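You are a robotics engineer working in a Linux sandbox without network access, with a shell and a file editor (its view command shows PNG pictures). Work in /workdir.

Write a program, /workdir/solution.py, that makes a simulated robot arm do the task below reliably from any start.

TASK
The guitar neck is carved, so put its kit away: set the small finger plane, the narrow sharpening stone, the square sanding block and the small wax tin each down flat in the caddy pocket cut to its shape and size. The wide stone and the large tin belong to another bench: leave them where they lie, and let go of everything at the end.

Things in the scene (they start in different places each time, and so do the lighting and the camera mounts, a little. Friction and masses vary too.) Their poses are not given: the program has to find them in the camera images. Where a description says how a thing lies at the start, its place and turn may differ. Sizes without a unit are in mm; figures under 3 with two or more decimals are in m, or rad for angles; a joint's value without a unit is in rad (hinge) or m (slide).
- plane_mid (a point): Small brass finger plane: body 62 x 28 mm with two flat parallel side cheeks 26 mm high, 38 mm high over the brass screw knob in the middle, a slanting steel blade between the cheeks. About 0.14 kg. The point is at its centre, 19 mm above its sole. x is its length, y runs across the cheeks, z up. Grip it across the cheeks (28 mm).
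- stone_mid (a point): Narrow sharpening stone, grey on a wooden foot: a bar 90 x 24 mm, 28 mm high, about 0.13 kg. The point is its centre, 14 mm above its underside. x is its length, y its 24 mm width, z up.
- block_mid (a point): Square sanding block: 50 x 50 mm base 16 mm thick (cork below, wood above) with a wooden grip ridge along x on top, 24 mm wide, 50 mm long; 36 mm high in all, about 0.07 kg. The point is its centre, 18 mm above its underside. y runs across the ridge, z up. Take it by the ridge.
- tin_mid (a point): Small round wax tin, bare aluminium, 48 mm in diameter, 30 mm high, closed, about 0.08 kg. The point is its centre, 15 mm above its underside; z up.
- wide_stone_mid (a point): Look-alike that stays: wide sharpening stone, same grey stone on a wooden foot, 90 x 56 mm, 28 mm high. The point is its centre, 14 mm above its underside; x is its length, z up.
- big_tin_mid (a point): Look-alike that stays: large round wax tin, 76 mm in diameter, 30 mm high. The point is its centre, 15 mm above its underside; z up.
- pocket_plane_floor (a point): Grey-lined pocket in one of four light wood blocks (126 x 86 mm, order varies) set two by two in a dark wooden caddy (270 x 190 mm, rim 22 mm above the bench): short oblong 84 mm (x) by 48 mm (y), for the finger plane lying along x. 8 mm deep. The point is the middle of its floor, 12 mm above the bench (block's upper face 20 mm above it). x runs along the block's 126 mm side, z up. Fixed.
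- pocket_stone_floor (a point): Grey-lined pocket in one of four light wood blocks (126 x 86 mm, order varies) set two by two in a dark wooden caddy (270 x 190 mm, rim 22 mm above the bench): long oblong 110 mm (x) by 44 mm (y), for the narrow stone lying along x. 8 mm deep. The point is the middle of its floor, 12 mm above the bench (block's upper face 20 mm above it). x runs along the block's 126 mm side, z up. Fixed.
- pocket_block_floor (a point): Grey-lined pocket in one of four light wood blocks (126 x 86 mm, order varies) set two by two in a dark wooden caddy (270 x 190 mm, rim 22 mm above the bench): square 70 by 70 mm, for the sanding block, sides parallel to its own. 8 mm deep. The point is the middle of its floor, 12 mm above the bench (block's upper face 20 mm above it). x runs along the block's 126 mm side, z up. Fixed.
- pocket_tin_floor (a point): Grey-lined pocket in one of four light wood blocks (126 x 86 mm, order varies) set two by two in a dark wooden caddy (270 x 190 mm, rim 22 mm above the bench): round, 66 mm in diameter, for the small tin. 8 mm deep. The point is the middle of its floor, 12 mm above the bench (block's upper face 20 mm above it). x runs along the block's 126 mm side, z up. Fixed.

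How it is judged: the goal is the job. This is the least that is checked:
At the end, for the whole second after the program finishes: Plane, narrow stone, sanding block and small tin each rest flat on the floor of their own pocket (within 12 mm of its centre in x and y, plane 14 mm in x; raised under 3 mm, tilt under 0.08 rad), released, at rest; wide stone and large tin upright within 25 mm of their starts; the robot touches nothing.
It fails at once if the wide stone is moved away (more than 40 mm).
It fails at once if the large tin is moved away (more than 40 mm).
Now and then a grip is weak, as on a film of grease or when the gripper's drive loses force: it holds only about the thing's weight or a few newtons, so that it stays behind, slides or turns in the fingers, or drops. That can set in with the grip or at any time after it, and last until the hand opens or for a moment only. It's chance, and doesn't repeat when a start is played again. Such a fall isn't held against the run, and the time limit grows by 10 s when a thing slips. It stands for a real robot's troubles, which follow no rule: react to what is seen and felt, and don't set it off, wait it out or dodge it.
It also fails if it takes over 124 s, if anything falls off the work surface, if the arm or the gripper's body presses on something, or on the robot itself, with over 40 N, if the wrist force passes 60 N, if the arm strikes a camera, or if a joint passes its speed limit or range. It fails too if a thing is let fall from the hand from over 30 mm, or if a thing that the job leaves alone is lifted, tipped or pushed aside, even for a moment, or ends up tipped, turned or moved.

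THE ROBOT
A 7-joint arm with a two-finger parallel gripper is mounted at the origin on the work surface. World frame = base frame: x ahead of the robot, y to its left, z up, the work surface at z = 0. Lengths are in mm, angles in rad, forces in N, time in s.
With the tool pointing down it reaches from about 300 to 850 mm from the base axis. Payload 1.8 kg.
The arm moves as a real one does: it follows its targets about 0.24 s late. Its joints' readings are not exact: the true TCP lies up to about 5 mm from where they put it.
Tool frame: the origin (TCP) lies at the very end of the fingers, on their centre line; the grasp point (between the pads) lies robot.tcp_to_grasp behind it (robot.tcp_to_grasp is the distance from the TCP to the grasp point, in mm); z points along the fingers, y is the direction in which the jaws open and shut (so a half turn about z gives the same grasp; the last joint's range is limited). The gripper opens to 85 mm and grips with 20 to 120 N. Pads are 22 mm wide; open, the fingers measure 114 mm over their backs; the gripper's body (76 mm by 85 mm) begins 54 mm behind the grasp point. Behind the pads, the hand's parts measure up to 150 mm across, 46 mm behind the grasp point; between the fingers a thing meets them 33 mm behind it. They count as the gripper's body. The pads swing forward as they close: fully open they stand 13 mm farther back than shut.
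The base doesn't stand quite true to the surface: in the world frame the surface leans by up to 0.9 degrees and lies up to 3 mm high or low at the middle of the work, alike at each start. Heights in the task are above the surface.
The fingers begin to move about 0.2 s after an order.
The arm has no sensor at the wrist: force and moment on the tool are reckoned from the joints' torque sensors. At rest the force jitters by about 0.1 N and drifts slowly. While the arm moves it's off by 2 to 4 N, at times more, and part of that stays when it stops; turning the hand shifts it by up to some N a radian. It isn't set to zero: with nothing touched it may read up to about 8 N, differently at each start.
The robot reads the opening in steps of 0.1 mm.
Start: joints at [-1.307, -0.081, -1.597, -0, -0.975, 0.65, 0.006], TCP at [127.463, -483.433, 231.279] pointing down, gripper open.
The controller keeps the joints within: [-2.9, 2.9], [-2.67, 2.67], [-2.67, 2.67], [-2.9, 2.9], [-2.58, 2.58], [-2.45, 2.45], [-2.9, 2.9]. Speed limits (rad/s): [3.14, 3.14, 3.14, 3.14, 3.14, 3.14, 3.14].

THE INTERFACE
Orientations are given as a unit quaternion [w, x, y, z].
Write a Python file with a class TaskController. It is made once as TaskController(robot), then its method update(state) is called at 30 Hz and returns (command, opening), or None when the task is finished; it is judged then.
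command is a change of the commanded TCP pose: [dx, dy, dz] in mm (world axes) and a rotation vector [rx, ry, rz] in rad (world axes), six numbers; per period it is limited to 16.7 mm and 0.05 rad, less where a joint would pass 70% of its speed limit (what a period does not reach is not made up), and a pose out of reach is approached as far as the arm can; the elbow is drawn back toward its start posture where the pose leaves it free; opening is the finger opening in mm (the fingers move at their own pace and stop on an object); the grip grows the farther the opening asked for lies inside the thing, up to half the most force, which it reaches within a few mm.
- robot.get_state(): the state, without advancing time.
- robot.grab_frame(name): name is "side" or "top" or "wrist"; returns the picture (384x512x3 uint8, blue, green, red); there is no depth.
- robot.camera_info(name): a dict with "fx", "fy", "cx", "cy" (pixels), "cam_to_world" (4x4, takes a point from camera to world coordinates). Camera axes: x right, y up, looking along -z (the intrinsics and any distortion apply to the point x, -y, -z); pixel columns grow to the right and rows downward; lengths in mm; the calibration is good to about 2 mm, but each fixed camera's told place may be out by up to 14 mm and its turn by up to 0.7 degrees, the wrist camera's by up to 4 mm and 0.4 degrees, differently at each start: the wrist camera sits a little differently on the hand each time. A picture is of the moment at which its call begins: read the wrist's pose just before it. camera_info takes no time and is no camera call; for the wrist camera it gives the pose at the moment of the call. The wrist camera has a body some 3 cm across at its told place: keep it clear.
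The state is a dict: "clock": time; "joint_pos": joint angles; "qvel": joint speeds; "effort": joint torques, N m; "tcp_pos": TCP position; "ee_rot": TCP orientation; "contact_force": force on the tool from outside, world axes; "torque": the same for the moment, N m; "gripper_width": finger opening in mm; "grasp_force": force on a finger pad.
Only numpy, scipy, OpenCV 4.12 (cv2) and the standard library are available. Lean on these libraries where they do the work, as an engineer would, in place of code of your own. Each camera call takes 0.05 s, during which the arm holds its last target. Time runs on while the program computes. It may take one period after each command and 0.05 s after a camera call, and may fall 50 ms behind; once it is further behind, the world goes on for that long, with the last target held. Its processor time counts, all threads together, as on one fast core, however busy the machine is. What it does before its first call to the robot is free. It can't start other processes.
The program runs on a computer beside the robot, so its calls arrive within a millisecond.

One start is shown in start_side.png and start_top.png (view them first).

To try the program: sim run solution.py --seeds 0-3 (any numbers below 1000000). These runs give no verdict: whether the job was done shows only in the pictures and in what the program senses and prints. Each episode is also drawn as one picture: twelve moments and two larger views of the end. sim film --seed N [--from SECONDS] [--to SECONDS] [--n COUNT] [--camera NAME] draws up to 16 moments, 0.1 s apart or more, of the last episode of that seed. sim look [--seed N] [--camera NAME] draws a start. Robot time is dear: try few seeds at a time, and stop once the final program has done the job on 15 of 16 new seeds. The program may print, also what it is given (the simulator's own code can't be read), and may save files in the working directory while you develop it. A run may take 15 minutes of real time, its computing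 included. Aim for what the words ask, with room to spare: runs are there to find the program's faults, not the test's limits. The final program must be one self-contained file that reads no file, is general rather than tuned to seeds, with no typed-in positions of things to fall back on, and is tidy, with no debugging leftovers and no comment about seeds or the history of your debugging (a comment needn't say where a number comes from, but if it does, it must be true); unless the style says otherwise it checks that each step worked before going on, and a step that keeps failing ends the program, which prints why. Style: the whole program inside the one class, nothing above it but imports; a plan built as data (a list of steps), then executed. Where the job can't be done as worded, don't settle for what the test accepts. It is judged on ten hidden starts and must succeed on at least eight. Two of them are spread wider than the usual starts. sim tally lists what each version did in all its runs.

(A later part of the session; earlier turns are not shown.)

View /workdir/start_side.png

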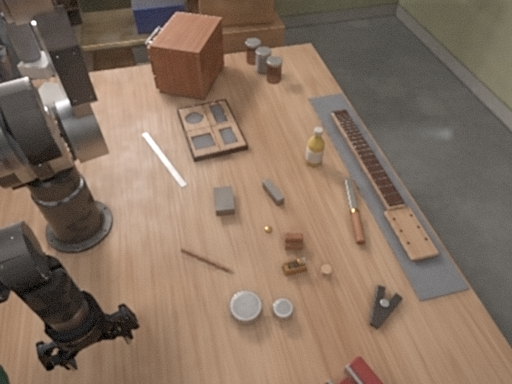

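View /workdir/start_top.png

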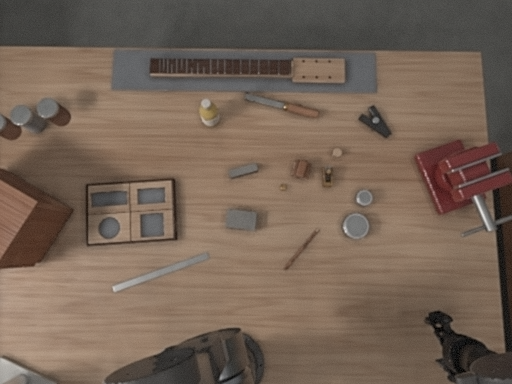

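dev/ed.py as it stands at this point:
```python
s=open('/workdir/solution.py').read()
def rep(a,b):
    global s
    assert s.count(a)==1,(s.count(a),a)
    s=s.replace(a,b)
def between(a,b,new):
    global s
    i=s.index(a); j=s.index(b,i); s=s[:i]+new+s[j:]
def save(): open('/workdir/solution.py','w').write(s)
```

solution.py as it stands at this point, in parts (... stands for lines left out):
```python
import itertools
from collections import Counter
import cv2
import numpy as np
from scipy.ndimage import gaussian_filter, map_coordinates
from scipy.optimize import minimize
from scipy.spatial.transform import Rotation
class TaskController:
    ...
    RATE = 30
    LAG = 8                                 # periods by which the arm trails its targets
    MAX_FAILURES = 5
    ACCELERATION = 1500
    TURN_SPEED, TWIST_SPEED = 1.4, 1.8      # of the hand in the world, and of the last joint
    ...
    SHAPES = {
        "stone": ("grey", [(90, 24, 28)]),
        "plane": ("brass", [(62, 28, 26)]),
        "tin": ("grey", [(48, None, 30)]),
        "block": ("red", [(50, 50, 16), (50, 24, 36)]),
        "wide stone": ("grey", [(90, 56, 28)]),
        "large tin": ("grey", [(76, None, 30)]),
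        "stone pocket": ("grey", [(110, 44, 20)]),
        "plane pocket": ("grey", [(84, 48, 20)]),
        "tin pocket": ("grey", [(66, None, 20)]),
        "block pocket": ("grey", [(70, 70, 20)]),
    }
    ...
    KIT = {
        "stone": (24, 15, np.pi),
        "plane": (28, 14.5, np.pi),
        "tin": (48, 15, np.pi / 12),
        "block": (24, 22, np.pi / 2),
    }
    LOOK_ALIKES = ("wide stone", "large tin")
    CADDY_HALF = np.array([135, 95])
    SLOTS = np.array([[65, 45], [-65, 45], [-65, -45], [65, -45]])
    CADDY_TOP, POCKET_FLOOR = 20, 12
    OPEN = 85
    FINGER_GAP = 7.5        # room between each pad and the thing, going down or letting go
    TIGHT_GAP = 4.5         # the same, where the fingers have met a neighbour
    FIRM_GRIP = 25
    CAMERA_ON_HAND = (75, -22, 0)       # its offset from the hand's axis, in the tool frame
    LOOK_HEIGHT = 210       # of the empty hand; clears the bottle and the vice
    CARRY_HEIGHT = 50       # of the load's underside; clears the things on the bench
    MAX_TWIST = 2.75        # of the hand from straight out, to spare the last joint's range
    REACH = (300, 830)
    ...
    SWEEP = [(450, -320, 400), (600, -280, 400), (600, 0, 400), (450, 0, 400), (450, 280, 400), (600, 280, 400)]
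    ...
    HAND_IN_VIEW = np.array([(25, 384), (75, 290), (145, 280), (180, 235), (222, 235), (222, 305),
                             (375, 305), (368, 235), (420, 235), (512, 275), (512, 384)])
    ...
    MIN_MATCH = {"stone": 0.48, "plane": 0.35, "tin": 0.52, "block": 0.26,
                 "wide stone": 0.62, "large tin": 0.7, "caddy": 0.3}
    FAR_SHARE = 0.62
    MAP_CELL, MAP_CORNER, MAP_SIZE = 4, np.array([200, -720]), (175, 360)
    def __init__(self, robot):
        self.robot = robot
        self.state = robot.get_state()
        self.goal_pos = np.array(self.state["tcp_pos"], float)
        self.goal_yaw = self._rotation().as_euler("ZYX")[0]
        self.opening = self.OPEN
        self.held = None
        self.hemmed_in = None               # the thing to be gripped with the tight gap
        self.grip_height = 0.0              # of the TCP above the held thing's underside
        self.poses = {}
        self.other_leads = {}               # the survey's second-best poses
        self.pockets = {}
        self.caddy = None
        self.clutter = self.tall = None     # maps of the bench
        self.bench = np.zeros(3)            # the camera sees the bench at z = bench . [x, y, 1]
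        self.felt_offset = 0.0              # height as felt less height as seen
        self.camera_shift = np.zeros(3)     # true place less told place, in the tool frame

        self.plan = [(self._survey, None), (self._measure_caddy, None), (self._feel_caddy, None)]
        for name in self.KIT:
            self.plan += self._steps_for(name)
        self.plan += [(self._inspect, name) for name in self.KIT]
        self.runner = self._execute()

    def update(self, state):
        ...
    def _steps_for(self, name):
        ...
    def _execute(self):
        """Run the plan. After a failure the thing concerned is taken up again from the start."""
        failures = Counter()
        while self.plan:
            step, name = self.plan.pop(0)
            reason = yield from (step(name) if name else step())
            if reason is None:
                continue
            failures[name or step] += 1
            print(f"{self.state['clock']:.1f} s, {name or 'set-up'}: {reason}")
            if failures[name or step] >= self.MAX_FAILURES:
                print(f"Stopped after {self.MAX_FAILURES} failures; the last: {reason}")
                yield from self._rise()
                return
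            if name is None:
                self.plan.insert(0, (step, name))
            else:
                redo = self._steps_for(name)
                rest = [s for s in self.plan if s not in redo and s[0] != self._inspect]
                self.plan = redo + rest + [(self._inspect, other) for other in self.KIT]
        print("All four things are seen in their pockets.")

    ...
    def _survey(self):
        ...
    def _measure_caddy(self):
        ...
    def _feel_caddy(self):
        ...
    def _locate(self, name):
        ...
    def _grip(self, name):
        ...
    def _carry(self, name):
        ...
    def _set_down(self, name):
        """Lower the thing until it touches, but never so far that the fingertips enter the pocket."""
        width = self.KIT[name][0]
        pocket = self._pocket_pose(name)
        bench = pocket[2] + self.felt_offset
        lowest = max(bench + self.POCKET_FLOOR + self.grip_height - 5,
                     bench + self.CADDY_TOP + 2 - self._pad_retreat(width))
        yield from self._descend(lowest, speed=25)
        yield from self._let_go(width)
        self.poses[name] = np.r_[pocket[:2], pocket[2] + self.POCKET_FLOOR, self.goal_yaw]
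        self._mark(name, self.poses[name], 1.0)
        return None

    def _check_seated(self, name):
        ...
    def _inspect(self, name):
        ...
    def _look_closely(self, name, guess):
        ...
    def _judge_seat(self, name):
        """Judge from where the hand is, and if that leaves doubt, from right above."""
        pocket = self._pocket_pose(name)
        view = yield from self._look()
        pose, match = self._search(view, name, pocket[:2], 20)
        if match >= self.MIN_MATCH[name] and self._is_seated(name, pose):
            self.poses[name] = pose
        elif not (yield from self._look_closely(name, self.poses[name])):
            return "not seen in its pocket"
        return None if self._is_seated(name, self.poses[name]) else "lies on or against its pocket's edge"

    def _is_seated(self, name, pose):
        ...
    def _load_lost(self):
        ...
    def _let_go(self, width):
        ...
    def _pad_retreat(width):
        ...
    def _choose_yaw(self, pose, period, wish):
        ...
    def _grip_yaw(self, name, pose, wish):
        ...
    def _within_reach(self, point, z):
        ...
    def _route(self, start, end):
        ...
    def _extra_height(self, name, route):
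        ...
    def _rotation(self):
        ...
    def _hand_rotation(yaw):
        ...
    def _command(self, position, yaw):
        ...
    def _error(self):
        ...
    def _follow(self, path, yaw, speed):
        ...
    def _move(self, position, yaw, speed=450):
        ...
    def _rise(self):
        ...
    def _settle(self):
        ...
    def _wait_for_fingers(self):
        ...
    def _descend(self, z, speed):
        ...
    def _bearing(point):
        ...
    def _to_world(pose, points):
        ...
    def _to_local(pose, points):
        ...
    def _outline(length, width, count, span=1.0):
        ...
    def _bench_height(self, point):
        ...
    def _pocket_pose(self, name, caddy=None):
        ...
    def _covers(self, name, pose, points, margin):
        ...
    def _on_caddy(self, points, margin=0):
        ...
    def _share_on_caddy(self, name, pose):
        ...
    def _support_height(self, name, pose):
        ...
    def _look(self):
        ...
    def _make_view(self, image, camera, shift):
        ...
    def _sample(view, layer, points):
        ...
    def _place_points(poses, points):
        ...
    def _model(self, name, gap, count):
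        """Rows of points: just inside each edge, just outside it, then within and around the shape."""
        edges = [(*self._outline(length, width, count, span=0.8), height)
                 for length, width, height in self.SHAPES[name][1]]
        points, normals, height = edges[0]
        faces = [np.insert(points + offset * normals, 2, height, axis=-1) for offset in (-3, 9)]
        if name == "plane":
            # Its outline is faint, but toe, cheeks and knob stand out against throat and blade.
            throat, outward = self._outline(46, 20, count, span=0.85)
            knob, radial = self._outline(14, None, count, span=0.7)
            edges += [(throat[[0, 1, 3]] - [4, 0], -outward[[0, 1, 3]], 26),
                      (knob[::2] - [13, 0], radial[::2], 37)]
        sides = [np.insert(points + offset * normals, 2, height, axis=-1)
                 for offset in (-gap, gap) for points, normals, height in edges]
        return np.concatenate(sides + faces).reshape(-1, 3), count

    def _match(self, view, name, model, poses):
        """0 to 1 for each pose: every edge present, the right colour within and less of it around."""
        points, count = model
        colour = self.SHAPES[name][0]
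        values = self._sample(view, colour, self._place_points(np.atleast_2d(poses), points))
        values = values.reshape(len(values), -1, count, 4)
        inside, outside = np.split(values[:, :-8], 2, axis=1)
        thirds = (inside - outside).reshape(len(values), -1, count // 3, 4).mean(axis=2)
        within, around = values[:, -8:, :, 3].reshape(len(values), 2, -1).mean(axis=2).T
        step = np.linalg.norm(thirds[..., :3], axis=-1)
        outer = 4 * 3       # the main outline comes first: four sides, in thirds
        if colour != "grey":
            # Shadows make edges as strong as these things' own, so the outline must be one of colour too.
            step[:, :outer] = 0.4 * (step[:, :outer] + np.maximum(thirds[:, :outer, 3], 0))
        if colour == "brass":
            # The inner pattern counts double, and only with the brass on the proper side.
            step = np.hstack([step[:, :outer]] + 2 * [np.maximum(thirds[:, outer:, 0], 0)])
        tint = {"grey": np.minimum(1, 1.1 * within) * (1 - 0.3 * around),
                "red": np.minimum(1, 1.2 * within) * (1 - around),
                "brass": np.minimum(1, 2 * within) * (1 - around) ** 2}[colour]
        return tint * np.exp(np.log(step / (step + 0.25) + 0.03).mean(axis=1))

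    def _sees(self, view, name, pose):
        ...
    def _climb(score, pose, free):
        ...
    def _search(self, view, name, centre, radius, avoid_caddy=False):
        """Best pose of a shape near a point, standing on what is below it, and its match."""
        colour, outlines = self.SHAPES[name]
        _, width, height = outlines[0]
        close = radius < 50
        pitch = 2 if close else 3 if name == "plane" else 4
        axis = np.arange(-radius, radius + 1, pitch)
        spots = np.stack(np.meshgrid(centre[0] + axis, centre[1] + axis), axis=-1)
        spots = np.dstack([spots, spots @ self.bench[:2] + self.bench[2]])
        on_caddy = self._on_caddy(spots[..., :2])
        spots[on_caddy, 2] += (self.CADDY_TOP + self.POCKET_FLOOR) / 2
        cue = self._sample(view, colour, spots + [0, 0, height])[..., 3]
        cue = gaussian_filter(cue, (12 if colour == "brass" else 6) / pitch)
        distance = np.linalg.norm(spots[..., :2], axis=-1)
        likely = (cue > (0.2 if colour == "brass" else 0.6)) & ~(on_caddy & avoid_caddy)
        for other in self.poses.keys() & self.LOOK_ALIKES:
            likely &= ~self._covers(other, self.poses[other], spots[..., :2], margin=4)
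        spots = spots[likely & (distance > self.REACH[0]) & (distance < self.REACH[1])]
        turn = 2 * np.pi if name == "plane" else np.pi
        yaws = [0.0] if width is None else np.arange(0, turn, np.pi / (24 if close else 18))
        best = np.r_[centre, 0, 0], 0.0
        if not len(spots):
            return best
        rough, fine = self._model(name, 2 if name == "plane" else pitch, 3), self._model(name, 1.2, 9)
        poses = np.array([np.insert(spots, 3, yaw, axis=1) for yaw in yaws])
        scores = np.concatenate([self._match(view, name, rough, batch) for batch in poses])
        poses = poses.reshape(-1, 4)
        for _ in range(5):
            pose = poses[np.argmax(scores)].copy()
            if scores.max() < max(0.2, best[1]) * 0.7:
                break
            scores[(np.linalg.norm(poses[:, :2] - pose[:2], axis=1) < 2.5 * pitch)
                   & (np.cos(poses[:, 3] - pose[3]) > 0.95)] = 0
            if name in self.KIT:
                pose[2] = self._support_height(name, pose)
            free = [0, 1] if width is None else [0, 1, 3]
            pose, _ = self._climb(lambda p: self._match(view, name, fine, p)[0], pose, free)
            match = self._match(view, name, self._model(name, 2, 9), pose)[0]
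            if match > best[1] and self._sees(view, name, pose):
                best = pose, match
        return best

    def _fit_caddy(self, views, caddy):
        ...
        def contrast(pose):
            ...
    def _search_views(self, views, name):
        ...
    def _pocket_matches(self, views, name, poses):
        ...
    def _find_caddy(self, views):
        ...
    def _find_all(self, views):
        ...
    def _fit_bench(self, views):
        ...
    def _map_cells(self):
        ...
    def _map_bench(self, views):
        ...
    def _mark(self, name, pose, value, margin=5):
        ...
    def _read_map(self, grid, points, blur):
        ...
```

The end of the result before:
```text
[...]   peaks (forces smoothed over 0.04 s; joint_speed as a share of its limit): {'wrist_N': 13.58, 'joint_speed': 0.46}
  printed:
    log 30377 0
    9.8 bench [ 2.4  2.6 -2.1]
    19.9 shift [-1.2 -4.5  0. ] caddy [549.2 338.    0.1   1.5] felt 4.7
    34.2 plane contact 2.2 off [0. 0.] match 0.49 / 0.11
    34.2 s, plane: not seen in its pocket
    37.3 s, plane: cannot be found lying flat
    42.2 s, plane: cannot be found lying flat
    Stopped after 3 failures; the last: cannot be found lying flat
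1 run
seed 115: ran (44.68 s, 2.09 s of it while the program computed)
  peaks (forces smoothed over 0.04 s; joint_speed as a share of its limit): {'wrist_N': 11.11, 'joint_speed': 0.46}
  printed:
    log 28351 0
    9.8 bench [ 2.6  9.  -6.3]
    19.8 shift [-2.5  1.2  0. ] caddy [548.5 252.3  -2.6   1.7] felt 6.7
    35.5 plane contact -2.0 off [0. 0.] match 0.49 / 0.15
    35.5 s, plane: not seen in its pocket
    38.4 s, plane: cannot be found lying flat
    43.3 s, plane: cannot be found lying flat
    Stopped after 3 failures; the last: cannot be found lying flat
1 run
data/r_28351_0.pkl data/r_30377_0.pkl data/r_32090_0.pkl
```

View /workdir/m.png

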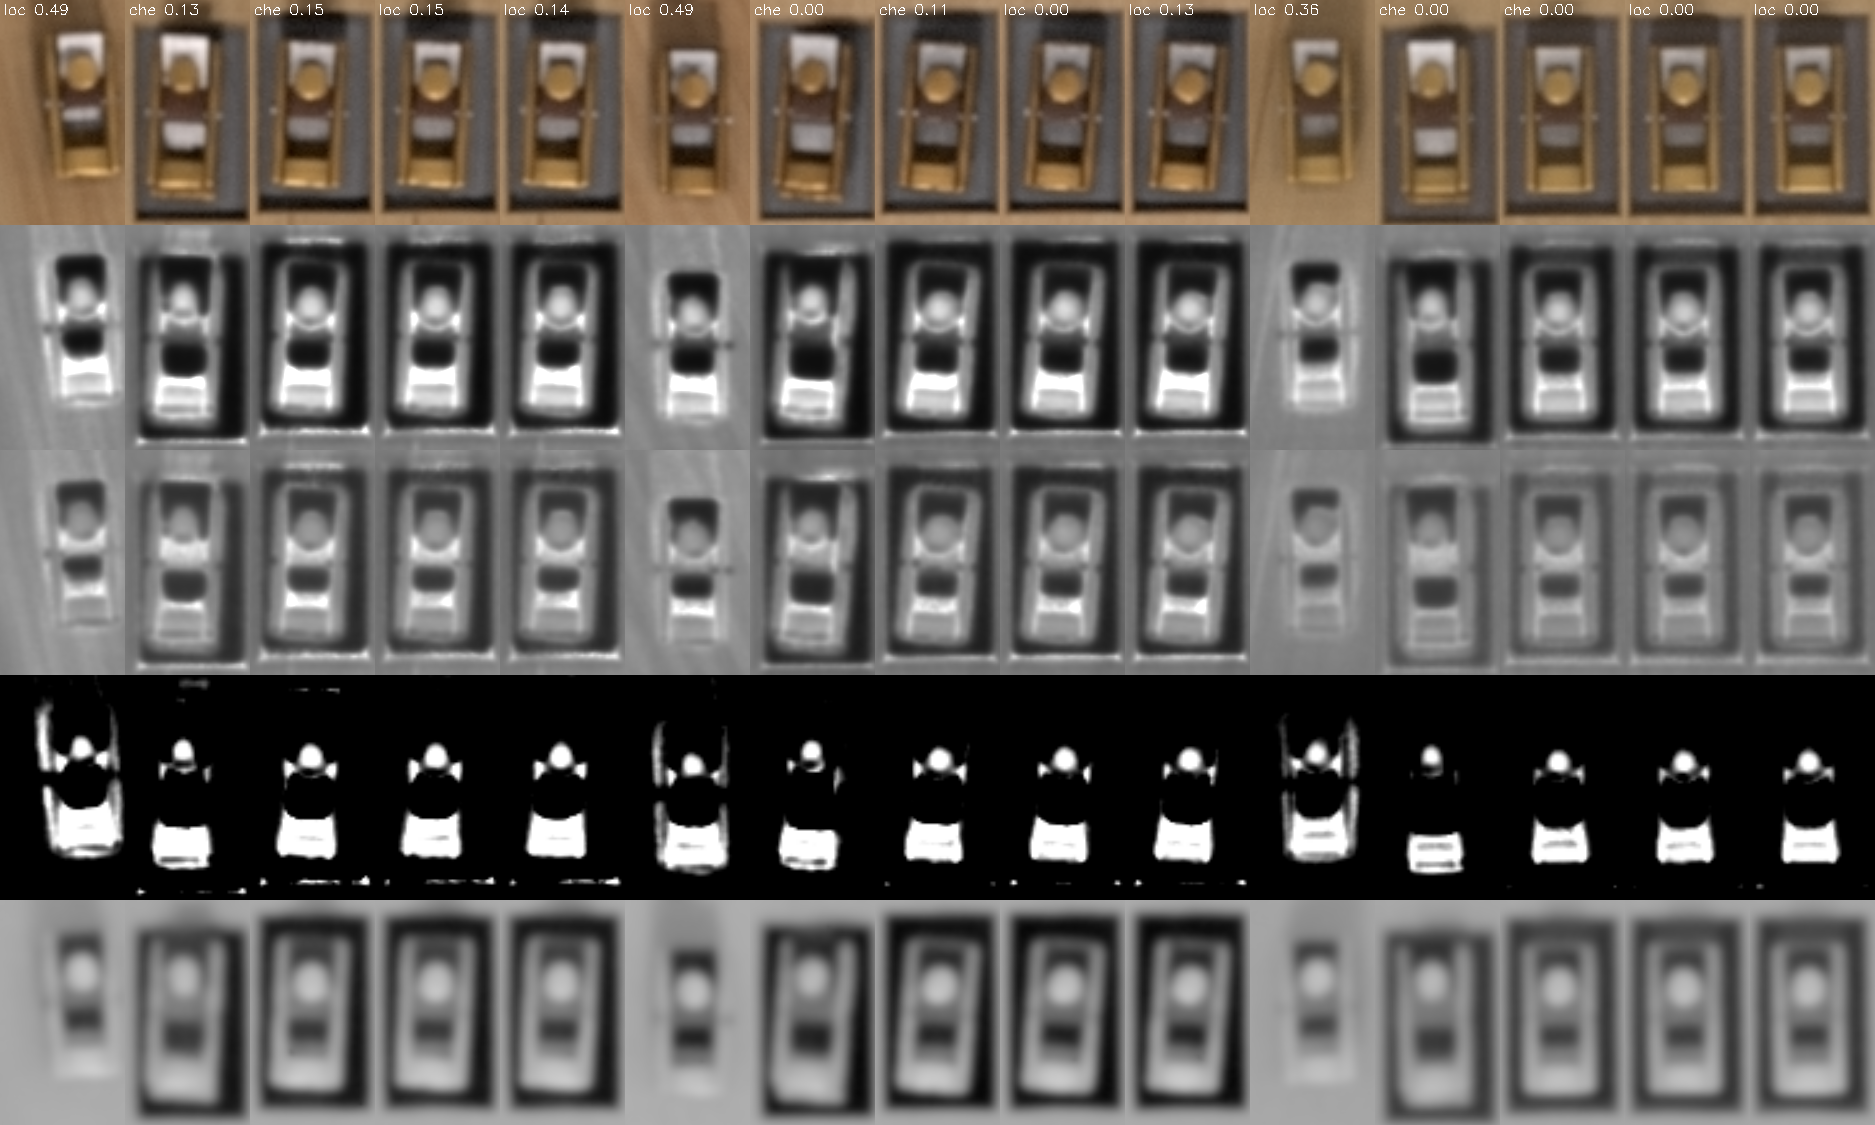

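```bash
cd /workdir; cat > dev/e11.py <<'E'
from ed import *
rep('''                      (knob[::2] - [13, 0], radial[::2], 37)]
''','''                      (knob[::2] - [13, 0], radial[::2], 37)]
            # Only toe and knob are wide enough to keep their colour in the picture.
            faces[0] = np.concatenate([np.insert(0.7 * knob[::2] + [22, 0], 2, 25, axis=-1),
                                       np.insert(0.4 * knob[::2] - [13, 0], 2, 37, axis=-1)])
''')
rep('''cue = gaussian_filter(cue, (12 if colour == "brass" else 6) / pitch)''','''cue = gaussian_filter(cue, (14 if colour == "brass" else 6) / pitch)''')
rep('(0.2 if colour == "brass" else 0.6)','{"brass": 0.07, "red": 0.4, "grey": 0.6}[colour]')
rep('''        yield from self._descend(lowest, speed=25)
''','''        contact = yield from self._descend(lowest, speed=25)
        on_floor = contact is not None and contact < bench + self.POCKET_FLOOR + self.grip_height + 4
        self.felt_floor[name] = on_floor and not self._load_lost()
''')
rep('''        self.pockets = {}
''','''        self.felt_floor = {}                # whether a thing was felt to touch its pocket's floor
        self.pockets = {}
''')
rep('''            return "not seen in its pocket"
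''','''            if not self.felt_floor[name]:
                return "not seen in its pocket"
            print(f"{self.state['clock']:.1f} s, {name}: felt on its pocket's floor, but not recognised there")
            return None
        self.felt_floor[name] = False       # once it has been seen, only the camera counts
''')
rep('All four things are seen in their pockets.','All four things are in their pockets.')
save()
E
python3 dev/e11.py;  OMP_NUM_THREADS=1 python3 dev/bm.py plane,block | cut -c1-200
```

```bash
cd /workdir; mkdir -p looks; for s in 9 108 109 115 4 8 $(seq 200 247); do p=$(sim look --seed $s --camera side | awk '{print $2}'); mv $p looks/$s.png; done; python3 - <<'E'
import cv2,numpy as np,glob
R=[]
for f in glob.glob('looks/*.png'):
    im=cv2.imread(f); L=np.log(cv2.GaussianBlur(np.float32(im),(0,0),.7)+6); a=L[...,2]-L[...,1]; b=L[...,1]-L[...,0]
    a0=np.median(a[140:340,190:340]); b0=np.median(b[140:340,190:340])
    r=cv2.blur((a-a0)-.6*np.maximum(b-b0,-.02),(9,9))
    # strongest red-brown patch in the area of the loose things
    m=np.zeros(r.shape,np.uint8); cv2.fillPoly(m,[np.array([(200,165),(305,150),(335,250),(355,345),(215,345)])],1)
    y,x=np.unravel_index(np.argmax(r*m*(a-a0<.3)),r.shape)
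    t=im[y-30:y+30,x-30:x+30]; t=cv2.resize(t,(160,160),interpolation=cv2.INTER_CUBIC); cv2.putText(t,'%s %.3f'%(f[6:-4],r[y,x]),(2,14),0,.5,(255,255,255))
    R.append((r[y,x],f,a0,b0,t))
R.sort(key=lambda r:r[0]); T=[r[4] for r in R]; T+=[T[0]*0]*(-len(T)%11)
cv2.imwrite('m.png',np.vstack([np.hstack(T[i:i+11]) for i in range(0,len(T),11)]))
E
```

View /workdir/m.png

```text
28745_0 plane sv [ 669.1 -136.8] 0.44 (1.00s) false [ 777.2 -168.3] 0.26 | close 0.60 d 3.0 0deg | 0.58 [ 0.9 -0.4] 1 | 0.39 [ 3.1 -2.9] 2
29888_0 plane sv [ 419.1 -125.5] 0.35 (1.36s) false [ 754.3 -182.3] 0.32 | close 0.62 d 4.0 -1deg | 0.61 [ 0.9 -1.1] -5 | 0.49 [ 0.8 -2.2] -6
31527_0 plane sv [536.8  90.7] 0.35 (1.10s) false [ 735.8 -175.4] 0.29 | close 0.62 d 1.9 0deg | 0.57 [-0.1 -0.6] -3 | 0.62 [ 0.7 -1.9] -3
32249_0 plane sv [ 470.2 -200.1] 0.35 (1.35s) false [ 786.7 -226.4] 0.21 | close 0.60 d 3.3 -1deg
27956_0 plane sv [546.4 -29.8] 0.32 (1.39s) false [ 767.7 -219.4] 0.30 | close 0.59 d 2.8 -3deg | 0.56 [0.6 0.1] -0
32068_0 plane sv [ 515.7 -400.4] 0.35 (1.16s) false [ 764.7 -177.2] 0.30 | close 0.62 d 0.4 -1deg | 0.61 [ 0.5 -1.7] -1 | 0.59 [ 0.6 -2.2] -1
30432_0 plane sv [519.   -8.8] 0.39 (1.18s) false [ 727.5 -194.9] 0.30
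32630_0 plane sv [ 639.4 -141.6] 0.38 (1.15s) false [ 775.1 -160.5] 0.29 | close 0.61 d 7.6 -0deg
30429_0 plane sv [703.5 -56.6] 0.38 (0.79s) false [ 772.  -187.5] 0.30 | close 0.58 d 3.1 -0deg | 0.57 [ 1.5 -1.3] -0 | 0.48 [ 2.5 -3.4] -1
29148_0 plane sv [ 728.6 -170.8] 0.26 (1.31s) false [ 350.8 -297.8] 0.25 | close 0.00 d 0.0 -56deg | 0.62 [ 2.3 -1.6] 0 | 0.60 [ 2.8 -1.9] 0 | 0.62 [ 4.9 -1.7] 1
32305_0 plane sv [557.1 -64.5] 0.30 (0.76s) false [ 723.2 -157.9] 0.28 | close 0.60 d 2.4 2deg | 0.60 [ 1.  -1.3] -1 | 0.46 [ 0.6 -1.8] -2
32068_1 plane sv [ 513.1 -400.2] 0.40 (1.31s) false [ 766.  -177.9] 0.29 | close 0.58 d 2.0 2deg | 0.40 [ 1.6 -1.1] 1 | 0.44 [ 1.8 -1.9] -1
27956_1 plane sv [547.1 -28.4] 0.41 (1.83s) false [ 767.3 -220.5] 0.31 | close 0.57 d 1.9 1deg | 0.42 [ 1.2 -1.8] 1 | 0.37 [ 0.5 -2.2] 4
30432_1 plane sv [518.6  -8.8] 0.39 (1.20s) false [ 727.8 -195.2] 0.29 | close 0.54 d 1.5 -0deg | 0.51 [ 0.2 -0.6] 4 | 0.51 [ 0.3 -0.5] 3 | 0.53 [ 4.3 -1.6] -2 | 0.36 [ 4.3 -2. ] -1
32249_1 plane sv [ 470.2 -199.8] 0.39 (2.20s) false [ 790.9 -217.6] 0.28 | close 0.57 d 2.9 -2deg | 0.53 [ 0.5 -1.4] -2 | 0.41 [-0.4 -2.6] -4 | 0.55 [-0.  -0.9] -1 | 0.54 [ 5.1 -0.6] -1 | 0.38 [ 8.1 -
32630_1 plane sv [ 639.2 -142.5] 0.39 (1.54s) false [ 776.  -161.6] 0.28 | close 0.55 d 5.5 -0deg | 0.47 [ 2.1 -1.6] -0 | 0.48 [ 1.2 -1.1] 2
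32233_0 plane sv [496.3  36.6] 0.45 (1.73s) false [ 775.4 -210.4] 0.33 | close 0.61 d 2.3 3deg | 0.57 [-0.6 -1.2] 1 | 0.51 [-1.1 -1.7] 1
31888_0 plane sv [ 455.7 -186.3] 0.33 (1.03s) false [ 788.8 -111.4] 0.27 | close 0.51 d 2.8 -6deg | 0.54 [-0.1 -2.1] -1 | 0.47 [-1.2 -2.2] -1 | 0.57 [-0.6 -1.9] -1
29393_0 plane sv [ 733.8 -225.5] 0.28 (0.98s) false [ 433.5 -440.9] 0.28 | close 0.00 d 0.0 -60deg | 0.54 [ 2.3 -2. ] -1 | 0.38 [ 3.4 -2.8] -2 | 0.54 [ 1.9 -1.9] 0
30069_0 plane sv [ 744.1 -181.2] 0.31 (0.84s) false [ 539.8 -435.3] 0.31 | close 0.00 d 0.0 -65deg | 0.56 [ 1.2 -1.4] -1 | 0.60 [ 1.1 -1.2] -1 | 0.49 [ 0.1 -1.7] -2 | 0.60 [ 1.1 -1.3] -2
32090_0 plane sv [ 488.5 -344.6] 0.40 (0.95s) false [ 746.1 -192.2] 0.23 | close 0.53 d 1.8 5deg | 0.00 [0. 0.] 4 | 0.55 [ 2.4 -1.3] 1
30377_0 plane sv [614.5 -77.7] 0.52 (0.97s) false [ 727.4 -199.5] 0.28 | close 0.60 d 4.4 -4deg | 0.59 [ 1.1 -0.1] -5 | 0.64 [ 1.3 -0. ] -4
28351_0 plane sv [ 511.5 -325.9] 0.45 (1.10s) false [ 785.5 -227.7] 0.25 | close 0.59 d 3.3 -3deg | 0.57 [ 0.3 -1.4] -2 | 0.58 [-0.5 -1.4] -2
28745_0 block sv [ 417.9 -137.2] 0.35 (0.29s) false [ 767.9 -225.9] 0.14 | close 0.52 d 6.7 -3deg | 0.44 [-1.2 -0.3] 2 | 0.54 [ 3.3 -0.6] 0
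29888_0 block sv [673.4 -99.2] 0.33 (0.48s) false [ 742.3 -277.6] 0.14 | close 0.44 d 5.7 3deg | 0.53 [ 0.7 -1.9] -1 | 0.50 [ 2.3 -2.6] -1
31527_0 block sv [ 401.7 -345.8] 0.35 (0.25s) false [ 764.3 -266.5] 0.13 | close 0.60 d 5.7 -6deg | 0.58 [ 0.4 -3.1] -1 | 0.54 [-0.4 -1. ] 3
32249_0 block sv [653.4  86.4] 0.46 (0.25s) false [436.5 527.7] 0.13
27956_0 block sv [438.5 528.5] 0.11 (0.28s) false [569.4 176.5] 0.11 | close 0.00 d 0.0 -83deg
32068_0 block sv [ 561.1 -165.3] 0.43 (0.29s) false [ 759.4 -237.1] 0.14 | close 0.52 d 3.1 -6deg | 0.46 [ 0.1 -1.5] 0 | 0.53 [ 1.9 -4. ] -1
30432_0 block sv [682.2   6.9] 0.34 (0.52s) false [ 574.2 -546.3] 0.12
32630_0 block sv [468.5 -99.6] 0.47 (0.27s) false [ 764.2 -257.2] 0.13
30429_0 block sv [ 565.5 -257.8] 0.42 (0.31s) false [ 762.2 -280.4] 0.14 | close 0.55 d 3.9 1deg | 0.51 [ 0.4 -1.4] -1 | 0.55 [-2.1 -3.9] -1
29148_0 block sv [ 489.3 -475.7] 0.46 (0.27s) false [ 719.4 -230.3] 0.13 | close 0.66 d 1.4 4deg | 0.48 [ 0.6 -0.9] 1 | 0.53 [ 3.  -1.6] -0
32305_0 block sv [418.6  76.4] 0.28 (0.37s) false [ 587.5 -541.8] 0.13 | close 0.55 d 4.4 -0deg | 0.53 [ 1.6 -0.8] 0 | 0.65 [ 6.6 -0.5] -1
32068_1 block sv [ 562.5 -166.4] 0.44 (0.58s) false [ 602.3 -551.5] 0.13 | close 0.50 d 1.8 0deg | 0.46 [-1.6 -1.2] -0 | 0.53 [ 2.6 -2.7] -1
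27956_1 block sv [ 393.6 -464.9] 0.36 (0.52s) false [ 611.6 -559.5] 0.11 | close 0.53 d 1.3 2deg | 0.49 [-0.  -0.4] 0 | 0.59 [ 3.3 -1.4] -4
30432_1 block sv [682.6   7.2] 0.33 (0.52s) false [ 535.1 -562.4] 0.13 | close 0.38 d 4.0 1deg | 0.46 [ 0.6 -0.9] -1 | 0.36 [2.6 0.5] 4 | 0.54 [ 0.5 -0.5] -2
32249_1 block sv [653.5  86.6] 0.46 (0.57s) false [ 501.7 -612. ] 0.15 | close 0.51 d 2.3 1deg | 0.55 [0.3 0.6] 4 | 0.54 [ 2.  -1.5] 4
32630_1 block sv [468.7 -98.9] 0.46 (0.52s) false [ 759.2 -256.1] 0.13 | close 0.54 d 5.6 2deg | 0.48 [ 2.7 -1.3] 0 | 0.54 [ 3.3 -1.1] 0
32233_0 block sv [ 492.8 -402.9] 0.40 (0.50s) false [ 608.9 -559.9] 0.15 | close 0.56 d 2.9 2deg | 0.44 [-1.9 -3.1] 20 | 0.55 [ 0.6 -1.9] 11 | 0.51 [ 0.7 -0.8] 6
31888_0 block sv [ 447.5 -444.7] 0.46 (0.39s) false [ 607.1 -560.3] 0.10 | close 0.51 d 2.9 -1deg | 0.42 [0.1 0.6] 0 | 0.41 [0.3 0.2] -7
29393_0 block sv [ 624.4 -258.8] 0.32 (0.52s) false [ 727.2 -268.3] 0.13 | close 0.37 d 2.0 -1deg | 0.41 [1.1 1. ] 2 | 0.46 [0.6 1.9] 2
30069_0 block sv [478.8 -91.6] 0.41 (0.53s) false [ 750.6 -277.5] 0.12 | close 0.54 d 8.7 -5deg | 0.47 [-3.3 -1.6] -1 | 0.49 [-5.5 -0.9] -1
32090_0 block sv [483.2 -67.2] 0.46 (0.54s) false [ 531.2 -557.2] 0.15
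30377_0 block sv [ 576.7 -163. ] 0.33 (0.50s) false [ 717.4 -296.6] 0.11
28351_0 block sv [610.5 -95.9] 0.37 (0.55s) false [ 539.4 -553.3] 0.13
```

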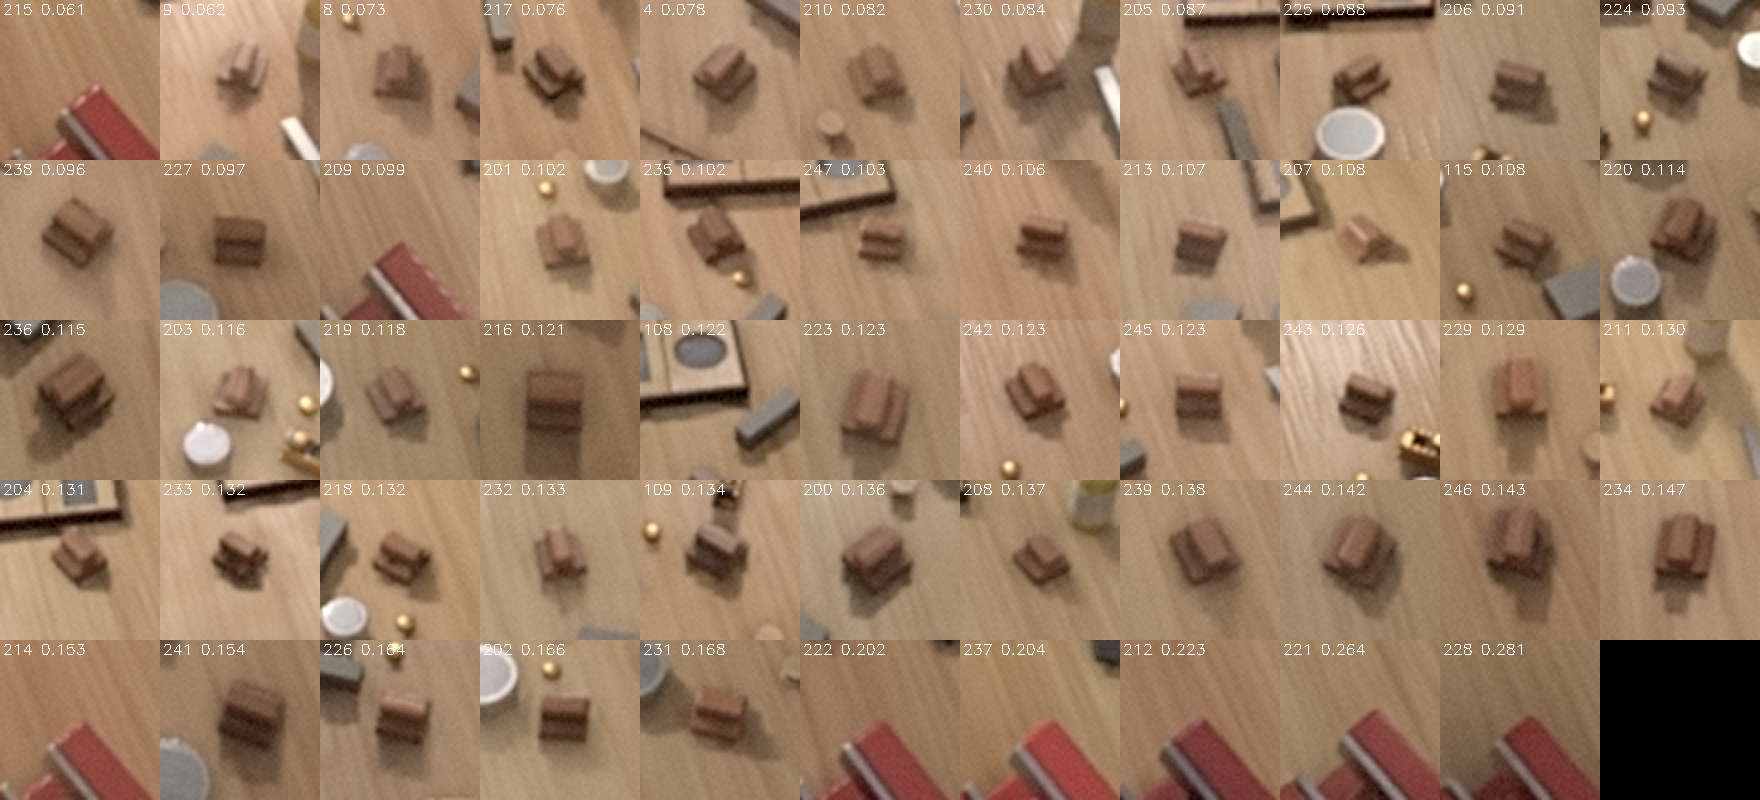

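```bash
cd /workdir; cat > dev/e12.py <<'E'
from ed import *
rep('''        within, around = values[:, -8:, :, 3].reshape(len(values), 2, -1).mean(axis=2).T
''','''        within = values[:, -8:-4, :, 3].reshape(len(values), 2, -1).mean(axis=2).min(axis=1)   # in both halves
        around = values[:, -4:, :, 3].mean(axis=(1, 2))
''')
rep('np.minimum(1, 2 * within)','np.minimum(1, 3 * within)')
rep('"brass": 0.07','"brass": 0.05')
rep('0.4 * knob[::2] - [13, 0]','0.3 * knob[::2] - [13, 0]')
save()
E
python3 dev/e12.py;  OMP_NUM_THREADS=1 python3 dev/bm.py plane,block,stone,tin > bm.txt; grep plane bm.txt | cut -c1-190; grep -v plane bm.txt | sed -E 's/\[[^]]*\]//g; s/\(.*s\)//' | cut -c1-110
```

```text
28745_0 plane sv [ 669.1 -136.8] 0.44 (1.12s) false [ 564.5 -240.1] 0.00 | close 0.60 d 3.0 0deg | 0.58 [ 0.9 -0.4] 1 | 0.39 [ 3.1 -2.9] 2
29888_0 plane sv [ 419.1 -125.5] 0.35 (1.26s) false [ 564.7 -240.1] 0.00 | close 0.62 d 4.0 -1deg | 0.61 [ 0.9 -1.1] -5 | 0.49 [ 0.8 -2.2] -6
31527_0 plane sv [536.8  90.7] 0.35 (1.39s) false [772.9  30.2] 0.19 | close 0.62 d 1.9 0deg | 0.57 [-0.1 -0.6] -3 | 0.62 [ 0.7 -1.9] -3
32249_0 plane sv [ 470.2 -200.1] 0.35 (1.49s) false [784.2  78.1] 0.17 | close 0.60 d 3.3 -1deg
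27956_0 plane sv [546.4 -29.8] 0.32 (1.42s) false [768.2  18.2] 0.15 | close 0.59 d 2.8 -3deg | 0.56 [0.6 0.1] -0
32068_0 plane sv [ 515.7 -400.4] 0.35 (1.32s) false [770.2  11.2] 0.18 | close 0.62 d 0.4 -1deg | 0.61 [ 0.5 -1.7] -1 | 0.59 [ 0.6 -2.2] -1
30432_0 plane sv [519.   -8.8] 0.39 (1.29s) false [ 564.6 -240.1] 0.00
32630_0 plane sv [ 639.4 -141.6] 0.38 (1.44s) false [728.7  63.1] 0.20 | close 0.61 d 7.6 -0deg
30429_0 plane sv [703.5 -56.6] 0.38 (0.89s) false [743.7  47.3] 0.20 | close 0.58 d 3.1 -0deg | 0.57 [ 1.5 -1.3] -0 | 0.48 [ 2.5 -3.4] -1
29148_0 plane sv [ 350.8 -297.8] 0.25 (1.16s) false [775.7  -0.1] 0.19 | close 0.62 d 5.1 -2deg | 0.62 [ 2.3 -1.6] 0 | 0.60 [ 2.8 -1.9] 0 | 0.62 [ 4.9 -1.7] 1
32305_0 plane sv [557.1 -64.5] 0.30 (0.88s) false [ 564.7 -240.1] 0.00 | close 0.60 d 2.4 2deg | 0.60 [ 1.  -1.3] -1 | 0.46 [ 0.6 -1.8] -2
32068_1 plane sv [ 513.1 -400.2] 0.40 (1.22s) false [764.9  17.3] 0.18 | close 0.58 d 2.0 2deg | 0.40 [ 1.6 -1.1] 1 | 0.44 [ 1.8 -1.9] -1
27956_1 plane sv [547.1 -28.4] 0.41 (1.77s) false [801.2  13.8] 0.19 | close 0.57 d 1.9 1deg | 0.42 [ 1.2 -1.8] 1 | 0.37 [ 0.5 -2.2] 4
30432_1 plane sv [518.6  -8.8] 0.39 (1.23s) false [ 423.6 -300.4] 0.00 | close 0.54 d 1.5 -0deg | 0.51 [ 0.2 -0.6] 4 | 0.51 [ 0.3 -0.5] 3 | 0.53 [ 4.3 -1.6] -2 | 0.36 [ 4.3 -2. ] -1
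32249_1 plane sv [ 470.2 -199.8] 0.39 (2.14s) false [780.1  82.6] 0.18 | close 0.57 d 2.9 -2deg | 0.53 [ 0.5 -1.4] -2 | 0.41 [-0.3 -2.6] -4 | 0.55 [-0.  -0.9] -1 | 0.54 [ 5.1 -0.6] -1 | 0.38
32630_1 plane sv [ 639.2 -142.5] 0.39 (1.57s) false [718.   82.3] 0.19 | close 0.55 d 5.5 -0deg | 0.47 [ 2.1 -1.6] -0 | 0.48 [ 1.2 -1.1] 2
32233_0 plane sv [496.3  36.6] 0.45 (1.83s) false [761.3  13.1] 0.19 | close 0.61 d 2.3 3deg | 0.57 [-0.6 -1.2] 1 | 0.51 [-1.1 -1.7] 1
31888_0 plane sv [ 455.7 -186.3] 0.33 (1.07s) false [752.4 110.5] 0.18 | close 0.51 d 2.8 -6deg | 0.54 [-0.1 -2.1] -1 | 0.47 [-1.2 -2.2] -1 | 0.57 [-0.6 -1.9] -1
29393_0 plane sv [ 433.5 -440.9] 0.28 (1.03s) false [784.7   4.5] 0.20 | close 0.52 d 1.9 5deg | 0.54 [ 2.3 -2. ] -1 | 0.38 [ 3.4 -2.8] -2 | 0.54 [ 1.9 -1.9] 0
30069_0 plane sv [ 539.8 -435.3] 0.31 (0.88s) false [775.1  67.3] 0.19 | close 0.52 d 8.4 -5deg | 0.56 [ 1.2 -1.4] -1 | 0.60 [ 1.1 -1.2] -1 | 0.49 [ 0.1 -1.7] -2 | 0.60 [ 1.1 -1.3] -2
32090_0 plane sv [ 485.2 -343.8] 0.32 (1.14s) false [721.1  87.2] 0.20 | close 0.53 d 5.0 8deg | 0.36 [16.1 -0.5] 3 | 0.55 [ 2.4 -1.3] 1
30377_0 plane sv [614.5 -77.7] 0.52 (1.00s) false [787.6  27.3] 0.20 | close 0.60 d 4.4 -4deg | 0.59 [ 1.1 -0.1] -5 | 0.64 [ 1.3 -0. ] -4
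28351_0 plane sv [ 513.2 -324.4] 0.38 (1.16s) false [749.7  86.8] 0.20 | close 0.59 d 5.5 -1deg | 0.57 [ 0.3 -1.4] -2 | 0.58 [-0.5 -1.4] -2
28745_0 block sv  0.35  false  0.14 | close 0.52 d 6.7 -3deg | 0.44  2 | 0.54  0
29888_0 block sv  0.34  false  0.14 | close 0.44 d 3.6 -0deg | 0.53  -1 | 0.50  -1
31527_0 block sv  0.35  false  0.13 | close 0.60 d 5.7 -6deg | 0.58  -1 | 0.54  3
32249_0 block sv  0.46  false  0.12
27956_0 block sv  0.11  false  0.08 | close 0.00 d 0.0 5deg
32068_0 block sv  0.43  false  0.13 | close 0.51 d 3.1 -6deg | 0.45  0 | 0.53  -1
30432_0 block sv  0.31  false  0.10
32630_0 block sv  0.47  false  0.13
30429_0 block sv  0.42  false  0.14 | close 0.55 d 3.9 1deg | 0.51  -1 | 0.55  -1
29148_0 block sv  0.46  false  0.12 | close 0.66 d 1.4 4deg | 0.48  -0 | 0.53  -0
32305_0 block sv  0.28  false  0.11 | close 0.55 d 4.4 -0deg | 0.53  0 | 0.65  -1
32068_1 block sv  0.44  false  0.13 | close 0.50 d 1.8 0deg | 0.46  -0 | 0.53  -1
27956_1 block sv  0.36  false  0.11 | close 0.53 d 1.3 2deg | 0.50  0 | 0.57  -6
30432_1 block sv  0.32  false  0.11 | close 0.39 d 2.5 0deg | 0.45  1 | 0.32  -15 | 0.54  -2
32249_1 block sv  0.46  false  0.15 | close 0.51 d 2.3 1deg | 0.55  4 | 0.54  4
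32630_1 block sv  0.46  false  0.13 | close 0.54 d 5.6 2deg | 0.48  0 | 0.54  0
32233_0 block sv  0.40  false  0.14 | close 0.56 d 2.9 1deg | 0.43  11 | 0.55  11 | 0.51  2
31888_0 block sv  0.46  false  0.09 | close 0.51 d 2.9 -1deg | 0.42  0 | 0.41  -7
29393_0 block sv  0.32  false  0.13 | close 0.37 d 2.0 -1deg | 0.41  2 | 0.46  2
30069_0 block sv  0.41  false  0.12 | close 0.54 d 8.7 -5deg | 0.47  -1 | 0.49  -1
32090_0 block sv  0.46  false  0.13
30377_0 block sv  0.33  false  0.11
28351_0 block sv  0.37  false  0.12
28745_0 stone sv  0.50  false  0.32 | close 0.65 d 1.4 1deg | 0.59  0 | 0.65  0
29888_0 stone sv  0.57  false  0.33 | close 0.64 d 2.4 1deg | 0.61  0 | 0.62  0
31527_0 stone sv  0.57  false  0.30 | close 0.69 d 2.7 -0deg | 0.57  0 | 0.64  -0
32249_0 stone sv  0.55  false  0.34 | close 0.68 d 1.2 -0deg | 0.67  -0
27956_0 stone sv  0.63  false  0.28 | close 0.73 d 4.1 1deg | 0.60  0
32068_0 stone sv  0.54  false  0.33 | close 0.69 d 2.5 0deg | 0.57  0 | 0.61  -0
30432_0 stone sv  0.44  false  0.33
32630_0 stone sv  0.55  false  0.34 | close 0.68 d 5.7 0deg | 0.61  0
30429_0 stone sv  0.53  false  0.36 | close 0.72 d 3.9 -0deg | 0.66  -0 | 0.73  -0
29148_0 stone sv  0.61  false  0.34 | close 0.71 d 4.7 -0deg | 0.56  0 | 0.63  1
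32305_0 stone sv  0.46  false  0.33 | close 0.67 d 4.2 0deg | 0.60  0 | 0.64  0
32068_1 stone sv  0.61  false  0.34 | close 0.67 d 1.7 1deg | 0.58  -1 | 0.56  -1
27956_1 stone sv  0.63  false  0.29 | close 0.71 d 4.2 0deg | 0.59  -0 | 0.58  0
30432_1 stone sv  0.44  false  0.33 | close 0.59 d 3.3 -0deg | 0.61  -0 | 0.52  -0
32249_1 stone sv  0.58  false  0.30 | close 0.65 d 2.1 -0deg | 0.66  0 | 0.64  1 | 0.65  1
32630_1 stone sv  0.57  false  0.37 | close 0.66 d 5.6 0deg | 0.61  -0 | 0.62  -0
32233_0 stone sv  0.58  false  0.31 | close 0.67 d 2.3 -0deg | 0.65  -2 | 0.66  -2
31888_0 stone sv  0.55  false  0.33 | close 0.66 d 2.4 -1deg | 0.68  -0 | 0.65  -0
29393_0 stone sv  0.53  false  0.33 | close 0.63 d 4.8 -0deg | 0.61  -0 | 0.61  -0
30069_0 stone sv  0.63  false  0.31 | close 0.71 d 4.6 0deg | 0.64  -0 | 0.62  -1
32090_0 stone sv  0.61  false  0.29
30377_0 stone sv  0.62  false  0.32
28351_0 stone sv  0.55  false  0.29
28745_0 tin sv  0.67  false  0.21 | close 0.75 d 2.5 0deg | 0.67  0 | 0.67  0
29888_0 tin sv  0.65  false  0.29 | close 0.70 d 3.6 0deg | 0.69  0 | 0.68  0
31527_0 tin sv  0.57  false  0.19 | close 0.68 d 2.8 0deg | 0.68  -0 | 0.72  -0
32249_0 tin sv  0.65  false  0.18
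27956_0 tin sv  0.68  false  0.21 | close 0.77 d 2.8 0deg | 0.70  0
32068_0 tin sv  0.64  false  0.19 | close 0.73 d 2.5 0deg | 0.67  -0 | 0.73  -0
30432_0 tin sv  0.67  false  0.19
32630_0 tin sv  0.63  false  0.30
30429_0 tin sv  0.68  false  0.17 | close 0.76 d 2.0 0deg | 0.70  0 | 0.68  0
29148_0 tin sv  0.63  false  0.32 | close 0.70 d 4.3 0deg | 0.69  0 | 0.67  0
32305_0 tin sv  0.64  false  0.19 | close 0.73 d 4.2 0deg | 0.72  0 | 0.70  0
32068_1 tin sv  0.64  false  0.20 | close 0.71 d 1.6 0deg | 0.68  -0 | 0.69  -0
27956_1 tin sv  0.68  false  0.22 | close 0.75 d 2.1 0deg | 0.66  0 | 0.65  0
30432_1 tin sv  0.65  false  0.18 | close 0.69 d 1.8 0deg | 0.69  -0 | 0.66  -0
32249_1 tin sv  0.66  false  0.18 | close 0.72 d 1.5 0deg | 0.75  0 | 0.72  0
32630_1 tin sv  0.65  false  0.30 | close 0.72 d 7.3 0deg | 0.76  0 | 0.72  0
32233_0 tin sv  0.63  false  0.22 | close 0.69 d 3.3 0deg | 0.71  0 | 0.68  0
31888_0 tin sv  0.65  false  0.18 | close 0.66 d 3.2 0deg | 0.64  -0 | 0.65  -0
29393_0 tin sv  0.62  false  0.17 | close 0.69 d 3.9 0deg | 0.68  0 | 0.70  0
30069_0 tin sv  0.69  false  0.18 | close 0.73 d 7.0 0deg | 0.66  0 | 0.65  0
32090_0 tin sv  0.72  false  0.19
30377_0 tin sv  0.65  false  0.21
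28351_0 tin sv  0.75  false  0.19
```

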